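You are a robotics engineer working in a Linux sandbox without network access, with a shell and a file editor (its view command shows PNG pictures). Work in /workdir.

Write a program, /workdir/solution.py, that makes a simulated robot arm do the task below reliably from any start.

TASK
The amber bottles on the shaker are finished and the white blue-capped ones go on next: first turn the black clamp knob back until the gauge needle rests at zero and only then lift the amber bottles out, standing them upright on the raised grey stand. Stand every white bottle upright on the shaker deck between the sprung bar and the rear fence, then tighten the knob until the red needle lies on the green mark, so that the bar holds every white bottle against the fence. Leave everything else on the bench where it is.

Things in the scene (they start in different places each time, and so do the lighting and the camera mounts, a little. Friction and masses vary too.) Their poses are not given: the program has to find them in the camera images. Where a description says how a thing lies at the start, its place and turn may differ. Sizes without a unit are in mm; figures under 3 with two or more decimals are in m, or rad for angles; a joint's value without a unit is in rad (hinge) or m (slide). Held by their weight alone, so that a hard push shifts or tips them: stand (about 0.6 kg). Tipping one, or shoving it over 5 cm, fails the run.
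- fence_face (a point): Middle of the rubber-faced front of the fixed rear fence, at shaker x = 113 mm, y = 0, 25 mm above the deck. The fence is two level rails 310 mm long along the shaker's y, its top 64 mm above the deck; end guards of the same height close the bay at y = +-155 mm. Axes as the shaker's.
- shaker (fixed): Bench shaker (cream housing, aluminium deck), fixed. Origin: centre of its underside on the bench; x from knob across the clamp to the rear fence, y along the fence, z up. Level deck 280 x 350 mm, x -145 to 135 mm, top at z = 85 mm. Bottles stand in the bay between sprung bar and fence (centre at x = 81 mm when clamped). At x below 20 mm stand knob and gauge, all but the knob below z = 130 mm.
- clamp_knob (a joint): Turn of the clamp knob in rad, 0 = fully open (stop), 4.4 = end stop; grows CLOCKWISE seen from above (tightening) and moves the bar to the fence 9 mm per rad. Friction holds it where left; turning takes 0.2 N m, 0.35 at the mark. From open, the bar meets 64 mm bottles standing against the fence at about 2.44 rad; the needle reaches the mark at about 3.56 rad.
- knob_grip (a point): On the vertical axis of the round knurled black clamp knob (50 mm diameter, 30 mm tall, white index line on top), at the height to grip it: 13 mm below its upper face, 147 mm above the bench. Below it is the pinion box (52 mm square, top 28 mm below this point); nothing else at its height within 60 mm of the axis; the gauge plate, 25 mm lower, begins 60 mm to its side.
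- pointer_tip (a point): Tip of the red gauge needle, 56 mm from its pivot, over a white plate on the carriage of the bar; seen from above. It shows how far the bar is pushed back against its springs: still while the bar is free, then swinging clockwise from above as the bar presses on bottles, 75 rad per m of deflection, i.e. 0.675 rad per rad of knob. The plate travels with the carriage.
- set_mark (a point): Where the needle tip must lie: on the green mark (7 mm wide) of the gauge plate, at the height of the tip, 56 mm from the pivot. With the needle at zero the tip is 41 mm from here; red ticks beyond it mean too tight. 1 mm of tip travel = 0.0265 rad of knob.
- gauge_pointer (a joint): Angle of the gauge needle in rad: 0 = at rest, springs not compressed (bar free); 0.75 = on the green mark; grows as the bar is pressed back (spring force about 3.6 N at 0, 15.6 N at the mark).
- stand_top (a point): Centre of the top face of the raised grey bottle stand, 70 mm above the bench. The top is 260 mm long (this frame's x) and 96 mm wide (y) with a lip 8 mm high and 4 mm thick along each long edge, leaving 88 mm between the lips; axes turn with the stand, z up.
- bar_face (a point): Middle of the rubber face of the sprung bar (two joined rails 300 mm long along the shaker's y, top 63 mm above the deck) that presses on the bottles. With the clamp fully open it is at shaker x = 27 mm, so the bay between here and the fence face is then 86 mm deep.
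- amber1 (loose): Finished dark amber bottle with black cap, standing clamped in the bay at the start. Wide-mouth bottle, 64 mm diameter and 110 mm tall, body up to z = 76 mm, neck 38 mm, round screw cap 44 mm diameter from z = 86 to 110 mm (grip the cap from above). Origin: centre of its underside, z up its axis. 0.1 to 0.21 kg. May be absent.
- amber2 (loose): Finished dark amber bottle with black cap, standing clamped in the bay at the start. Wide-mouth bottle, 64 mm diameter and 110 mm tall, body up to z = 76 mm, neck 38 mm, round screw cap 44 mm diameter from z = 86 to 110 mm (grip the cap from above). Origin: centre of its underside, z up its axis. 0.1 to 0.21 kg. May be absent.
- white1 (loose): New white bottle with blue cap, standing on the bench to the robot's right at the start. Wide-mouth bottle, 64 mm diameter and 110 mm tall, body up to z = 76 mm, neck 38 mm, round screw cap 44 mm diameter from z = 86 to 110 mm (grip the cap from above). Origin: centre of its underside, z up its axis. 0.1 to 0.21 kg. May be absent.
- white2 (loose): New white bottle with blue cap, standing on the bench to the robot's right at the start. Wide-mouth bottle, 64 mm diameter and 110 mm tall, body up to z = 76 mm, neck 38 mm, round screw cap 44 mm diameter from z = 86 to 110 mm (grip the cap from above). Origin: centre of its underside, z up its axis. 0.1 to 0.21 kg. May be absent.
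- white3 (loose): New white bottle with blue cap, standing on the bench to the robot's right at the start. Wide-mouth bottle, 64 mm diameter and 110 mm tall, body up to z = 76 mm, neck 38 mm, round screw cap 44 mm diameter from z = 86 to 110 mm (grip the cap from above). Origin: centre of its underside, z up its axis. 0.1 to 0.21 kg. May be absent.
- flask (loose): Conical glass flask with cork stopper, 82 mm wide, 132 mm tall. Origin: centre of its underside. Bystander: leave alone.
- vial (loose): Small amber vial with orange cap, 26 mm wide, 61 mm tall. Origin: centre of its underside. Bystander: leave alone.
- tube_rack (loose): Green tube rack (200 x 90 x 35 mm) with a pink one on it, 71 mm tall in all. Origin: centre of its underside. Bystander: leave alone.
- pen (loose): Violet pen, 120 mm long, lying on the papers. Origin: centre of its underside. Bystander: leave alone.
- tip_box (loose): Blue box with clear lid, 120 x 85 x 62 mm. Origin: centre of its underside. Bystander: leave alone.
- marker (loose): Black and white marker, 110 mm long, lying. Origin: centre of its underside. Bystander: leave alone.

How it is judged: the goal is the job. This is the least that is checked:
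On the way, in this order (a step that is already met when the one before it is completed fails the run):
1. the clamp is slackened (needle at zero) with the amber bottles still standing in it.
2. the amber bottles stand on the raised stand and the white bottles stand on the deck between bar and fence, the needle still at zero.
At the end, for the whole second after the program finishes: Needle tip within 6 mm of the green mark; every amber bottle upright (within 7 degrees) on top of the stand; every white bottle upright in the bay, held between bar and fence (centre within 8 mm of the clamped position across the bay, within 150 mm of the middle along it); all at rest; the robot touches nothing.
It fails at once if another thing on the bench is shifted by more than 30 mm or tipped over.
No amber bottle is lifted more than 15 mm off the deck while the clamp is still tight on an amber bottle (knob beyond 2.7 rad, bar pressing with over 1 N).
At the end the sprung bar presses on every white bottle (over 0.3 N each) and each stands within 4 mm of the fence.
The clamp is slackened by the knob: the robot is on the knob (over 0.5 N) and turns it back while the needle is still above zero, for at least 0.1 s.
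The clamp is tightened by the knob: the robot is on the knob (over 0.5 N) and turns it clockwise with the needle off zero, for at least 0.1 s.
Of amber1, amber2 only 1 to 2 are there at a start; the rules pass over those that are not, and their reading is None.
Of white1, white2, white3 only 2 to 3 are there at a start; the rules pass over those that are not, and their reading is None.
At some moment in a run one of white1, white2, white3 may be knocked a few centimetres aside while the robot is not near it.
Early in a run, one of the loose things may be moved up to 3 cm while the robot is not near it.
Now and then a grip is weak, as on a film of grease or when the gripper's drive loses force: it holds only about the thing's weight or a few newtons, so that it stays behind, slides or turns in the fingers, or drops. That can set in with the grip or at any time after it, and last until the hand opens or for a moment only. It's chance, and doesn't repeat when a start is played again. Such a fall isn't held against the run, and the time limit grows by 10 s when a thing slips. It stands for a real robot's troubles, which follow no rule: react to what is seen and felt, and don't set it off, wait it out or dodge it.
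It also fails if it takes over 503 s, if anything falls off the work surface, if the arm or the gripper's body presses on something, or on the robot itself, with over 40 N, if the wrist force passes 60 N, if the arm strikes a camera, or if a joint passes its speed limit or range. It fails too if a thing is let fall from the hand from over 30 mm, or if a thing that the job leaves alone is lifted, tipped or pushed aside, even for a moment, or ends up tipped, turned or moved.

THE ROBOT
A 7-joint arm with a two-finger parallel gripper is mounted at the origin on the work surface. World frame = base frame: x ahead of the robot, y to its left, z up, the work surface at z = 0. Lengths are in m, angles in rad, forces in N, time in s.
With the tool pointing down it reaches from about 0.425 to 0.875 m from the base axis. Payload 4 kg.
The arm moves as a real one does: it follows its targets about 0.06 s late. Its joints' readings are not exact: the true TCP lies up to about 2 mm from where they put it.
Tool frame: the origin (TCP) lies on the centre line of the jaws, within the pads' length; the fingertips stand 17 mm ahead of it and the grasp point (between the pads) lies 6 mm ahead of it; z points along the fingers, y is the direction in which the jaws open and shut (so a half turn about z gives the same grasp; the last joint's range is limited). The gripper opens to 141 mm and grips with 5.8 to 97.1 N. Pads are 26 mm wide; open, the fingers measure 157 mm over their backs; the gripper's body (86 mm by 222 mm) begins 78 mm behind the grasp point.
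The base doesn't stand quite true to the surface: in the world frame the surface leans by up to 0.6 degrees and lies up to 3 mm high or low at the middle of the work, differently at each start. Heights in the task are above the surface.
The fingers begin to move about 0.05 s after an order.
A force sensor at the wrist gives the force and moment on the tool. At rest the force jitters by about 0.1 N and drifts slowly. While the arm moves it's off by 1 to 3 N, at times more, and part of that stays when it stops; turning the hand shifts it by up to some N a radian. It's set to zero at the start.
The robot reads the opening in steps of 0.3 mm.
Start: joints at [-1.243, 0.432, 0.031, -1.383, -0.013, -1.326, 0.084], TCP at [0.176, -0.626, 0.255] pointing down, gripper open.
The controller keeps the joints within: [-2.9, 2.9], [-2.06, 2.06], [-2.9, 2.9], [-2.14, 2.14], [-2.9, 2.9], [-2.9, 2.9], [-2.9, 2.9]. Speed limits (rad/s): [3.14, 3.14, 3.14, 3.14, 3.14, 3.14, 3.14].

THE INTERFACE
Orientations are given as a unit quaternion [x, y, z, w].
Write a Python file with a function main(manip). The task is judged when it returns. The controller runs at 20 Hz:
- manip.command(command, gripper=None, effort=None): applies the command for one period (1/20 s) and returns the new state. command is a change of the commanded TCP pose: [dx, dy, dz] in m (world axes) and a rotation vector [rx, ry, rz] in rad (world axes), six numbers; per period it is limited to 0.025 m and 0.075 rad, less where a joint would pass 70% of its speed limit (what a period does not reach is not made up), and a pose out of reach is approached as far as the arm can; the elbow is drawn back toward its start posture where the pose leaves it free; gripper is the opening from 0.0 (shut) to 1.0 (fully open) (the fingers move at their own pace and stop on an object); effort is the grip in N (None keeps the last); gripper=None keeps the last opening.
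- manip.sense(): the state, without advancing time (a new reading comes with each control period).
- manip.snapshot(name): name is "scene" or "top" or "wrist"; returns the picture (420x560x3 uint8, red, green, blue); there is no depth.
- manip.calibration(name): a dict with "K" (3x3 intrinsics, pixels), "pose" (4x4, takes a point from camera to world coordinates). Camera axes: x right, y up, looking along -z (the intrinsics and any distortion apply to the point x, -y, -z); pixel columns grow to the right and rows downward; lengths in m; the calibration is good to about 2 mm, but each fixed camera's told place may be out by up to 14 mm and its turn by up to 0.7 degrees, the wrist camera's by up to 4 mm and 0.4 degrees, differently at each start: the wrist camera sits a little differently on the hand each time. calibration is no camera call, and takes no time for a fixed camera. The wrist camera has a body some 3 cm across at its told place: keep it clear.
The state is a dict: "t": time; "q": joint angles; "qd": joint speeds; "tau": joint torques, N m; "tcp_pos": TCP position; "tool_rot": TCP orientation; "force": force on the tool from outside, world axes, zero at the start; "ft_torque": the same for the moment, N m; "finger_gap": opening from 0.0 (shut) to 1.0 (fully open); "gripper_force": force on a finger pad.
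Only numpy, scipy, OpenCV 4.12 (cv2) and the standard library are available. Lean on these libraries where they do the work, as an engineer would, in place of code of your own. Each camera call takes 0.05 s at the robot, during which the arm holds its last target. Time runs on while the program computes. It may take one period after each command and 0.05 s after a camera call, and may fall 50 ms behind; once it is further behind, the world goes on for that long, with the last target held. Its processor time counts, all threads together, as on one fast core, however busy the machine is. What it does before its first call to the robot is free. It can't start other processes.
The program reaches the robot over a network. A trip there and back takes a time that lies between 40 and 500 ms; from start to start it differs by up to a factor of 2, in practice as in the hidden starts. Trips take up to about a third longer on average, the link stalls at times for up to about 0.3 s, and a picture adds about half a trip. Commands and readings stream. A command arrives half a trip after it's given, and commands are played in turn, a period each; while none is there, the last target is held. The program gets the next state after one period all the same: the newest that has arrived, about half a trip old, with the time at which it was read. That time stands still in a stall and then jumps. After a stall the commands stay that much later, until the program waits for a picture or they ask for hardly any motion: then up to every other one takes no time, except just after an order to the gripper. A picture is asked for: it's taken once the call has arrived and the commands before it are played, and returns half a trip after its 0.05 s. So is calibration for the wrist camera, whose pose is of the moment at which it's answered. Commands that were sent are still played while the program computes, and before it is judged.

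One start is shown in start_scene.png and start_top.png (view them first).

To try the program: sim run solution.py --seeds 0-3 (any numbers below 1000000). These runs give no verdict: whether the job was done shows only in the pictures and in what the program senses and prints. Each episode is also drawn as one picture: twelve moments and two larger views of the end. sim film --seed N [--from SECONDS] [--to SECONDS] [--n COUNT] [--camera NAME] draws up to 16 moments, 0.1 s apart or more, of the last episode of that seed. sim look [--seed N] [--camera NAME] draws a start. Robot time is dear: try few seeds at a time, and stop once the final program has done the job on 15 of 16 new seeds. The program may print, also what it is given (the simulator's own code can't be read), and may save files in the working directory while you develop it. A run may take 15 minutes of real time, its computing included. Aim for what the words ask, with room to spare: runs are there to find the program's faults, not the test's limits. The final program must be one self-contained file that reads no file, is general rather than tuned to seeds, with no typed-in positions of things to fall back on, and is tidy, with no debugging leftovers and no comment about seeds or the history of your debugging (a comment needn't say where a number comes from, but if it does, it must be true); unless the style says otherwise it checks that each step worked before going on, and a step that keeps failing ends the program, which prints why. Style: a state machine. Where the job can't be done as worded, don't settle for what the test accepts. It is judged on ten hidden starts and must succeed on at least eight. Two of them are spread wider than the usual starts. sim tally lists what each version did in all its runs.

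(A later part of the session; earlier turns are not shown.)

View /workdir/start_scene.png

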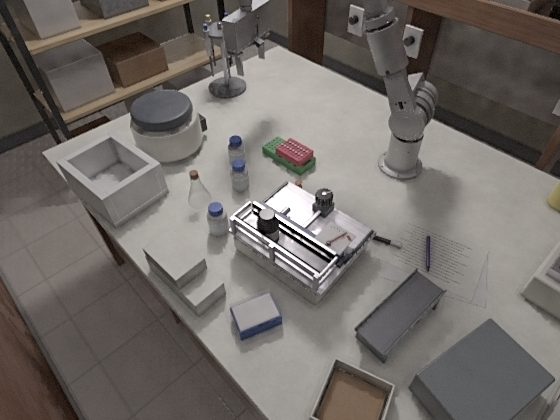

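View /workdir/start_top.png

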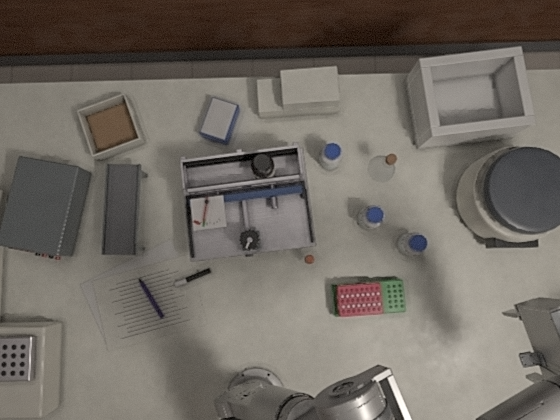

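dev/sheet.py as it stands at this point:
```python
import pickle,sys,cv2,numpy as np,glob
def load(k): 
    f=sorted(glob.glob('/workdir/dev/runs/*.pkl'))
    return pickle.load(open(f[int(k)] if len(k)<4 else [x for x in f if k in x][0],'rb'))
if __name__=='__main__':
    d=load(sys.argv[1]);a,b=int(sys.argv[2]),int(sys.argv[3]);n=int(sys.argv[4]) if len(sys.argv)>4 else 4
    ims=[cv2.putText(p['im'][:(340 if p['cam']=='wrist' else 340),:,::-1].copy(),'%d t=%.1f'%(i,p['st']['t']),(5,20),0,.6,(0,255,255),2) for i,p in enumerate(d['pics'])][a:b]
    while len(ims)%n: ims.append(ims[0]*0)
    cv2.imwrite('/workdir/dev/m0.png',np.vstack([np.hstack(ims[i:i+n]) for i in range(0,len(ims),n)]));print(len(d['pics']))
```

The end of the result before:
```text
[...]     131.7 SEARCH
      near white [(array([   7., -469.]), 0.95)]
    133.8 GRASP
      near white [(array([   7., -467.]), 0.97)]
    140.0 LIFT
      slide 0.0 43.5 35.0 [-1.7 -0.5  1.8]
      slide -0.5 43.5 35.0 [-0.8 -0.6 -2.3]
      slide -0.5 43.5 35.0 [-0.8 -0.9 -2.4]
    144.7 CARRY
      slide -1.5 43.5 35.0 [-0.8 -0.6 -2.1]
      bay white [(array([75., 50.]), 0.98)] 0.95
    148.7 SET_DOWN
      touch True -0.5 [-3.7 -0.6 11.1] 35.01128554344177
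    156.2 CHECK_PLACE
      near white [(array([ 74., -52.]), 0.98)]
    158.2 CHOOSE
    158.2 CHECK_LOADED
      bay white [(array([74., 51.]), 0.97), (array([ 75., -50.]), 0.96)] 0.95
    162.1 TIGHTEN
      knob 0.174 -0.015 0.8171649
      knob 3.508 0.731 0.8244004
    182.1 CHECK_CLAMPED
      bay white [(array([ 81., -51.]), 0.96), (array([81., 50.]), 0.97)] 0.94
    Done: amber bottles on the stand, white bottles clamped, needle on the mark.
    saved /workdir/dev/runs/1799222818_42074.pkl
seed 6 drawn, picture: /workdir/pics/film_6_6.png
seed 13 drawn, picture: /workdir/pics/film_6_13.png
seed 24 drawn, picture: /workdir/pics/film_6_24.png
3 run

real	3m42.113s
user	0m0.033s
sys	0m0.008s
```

View /workdir/pics/film_6_24.png

```bash
cd /workdir/dev; cat > weak.py <<'E'
from sheet import *
import sys
for k in sys.argv[1:]:
    d=load(k);L=d['log'];print('run',k);order=None;last=None
    for c,g,e,s in L:
        if g is not None: order=(g,s['t'])
        key=(round(s['gripper_force']/3),round(s['finger_gap']*141/1.5))
        if order and order[0]==0 and s['t']>order[1]+.3 and s['finger_gap']*141<52 and key!=last and (s['gripper_force']<33 or (last and last[0]<11)): print('  t=%.2f (+%.2f) gap %.1f F %.1f z %.3f'%(s['t'],s['t']-order[1],s['finger_gap']*141,s['gripper_force'],s['tcp_pos'][2]))
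        last=key
E
python3 weak.py 1799222801
python3 - <<'E'
from sheet import *
from scipy.spatial.transform import Rotation as Rot
from scipy.optimize import least_squares
np.set_printoptions(precision=4,suppress=True,linewidth=170)
S=[l[3] for l in load('1799222801')['log'][::20]]
def fk(q,x):
    R=Rot.identity();p=np.zeros(3)
    offs=[(0,0,0),(0,0,x[0]),(0,0,0),(x[4],0,x[1]),(x[5],0,0),(0,0,x[2]),(x[6],0,0)]
    for qi,ax,o in zip(q,[(0,0,1),(0,1,0),(0,0,1),(0,-1,0),(0,0,1),(0,-1,0),(0,0,1)],offs):
        p=p+R.apply(o);R=R*Rot.from_rotvec(qi*np.array(ax))
    return p+R.apply([0,0,x[3]]),R
r=least_squares(lambda x:np.concatenate([fk(s['q'],x)[0]-s['tcp_pos'] for s in S]),[.35,.4,.4,.3,0,0,0]);print(r.x,np.abs(r.fun).max())
print([(fk(s['q'],r.x)[1].inv()*Rot.from_quat(s['tool_rot'])).as_rotvec() for s in S[::50]])
Q=np.array([s['q'] for s in S]);print(Q.min(0),Q.max(0))
E
```

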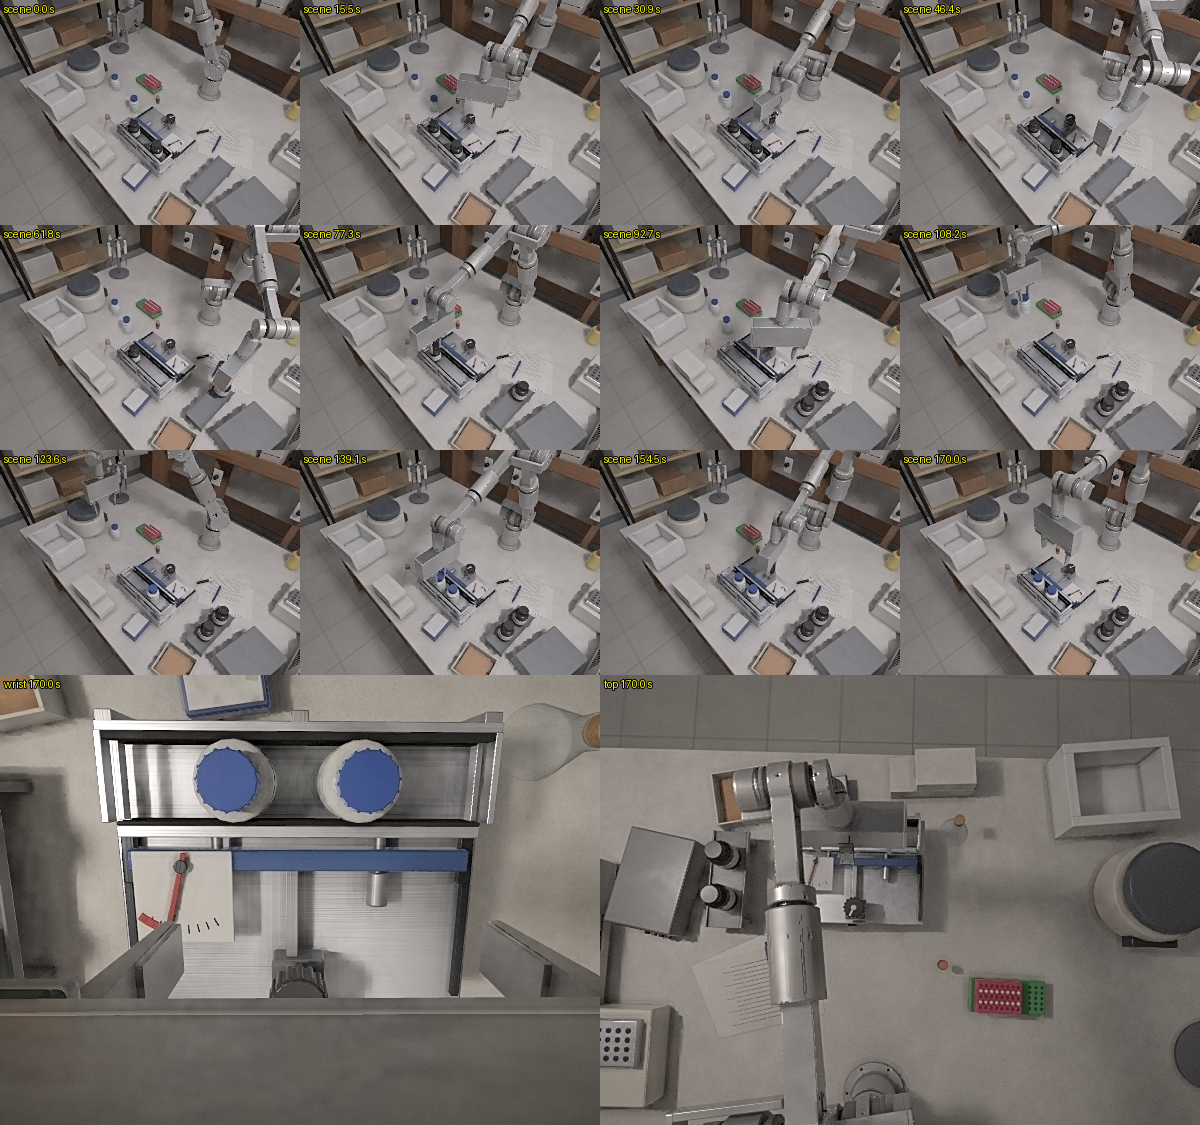

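```text
run 1799222801
  t=30.02 (+0.89) gap 49.8 F 35.0 z 0.149
  t=53.61 (+0.83) gap 43.5 F 35.0 z 0.185
  t=75.79 (+0.87) gap 43.5 F 35.0 z 0.186
  t=103.82 (+0.85) gap 43.5 F 35.0 z 0.100
  t=126.83 (+0.81) gap 43.5 F 35.0 z 0.100
  t=127.73 (+1.71) gap 44.0 F 12.0 z 0.099
  t=128.03 (+2.01) gap 43.5 F 35.0 z 0.100
  t=154.89 (+0.82) gap 49.8 F 34.9 z 0.149
[ 2.1091  0.5331  0.4421  2.2196 -0.013   0.0163 -0.011 ] 0.06049546367333561
[array([-0.    ,  0.    ,  3.1416]), array([ 0.    ,  0.    , -3.1416]), array([-0.    , -0.    ,  3.1416])]
[-1.2397  0.0467 -0.4612 -1.9622 -0.0994 -1.5047 -2.3696] [ 0.733   0.6344  0.422  -1.0986  0.1774 -0.9549  1.7813]
```

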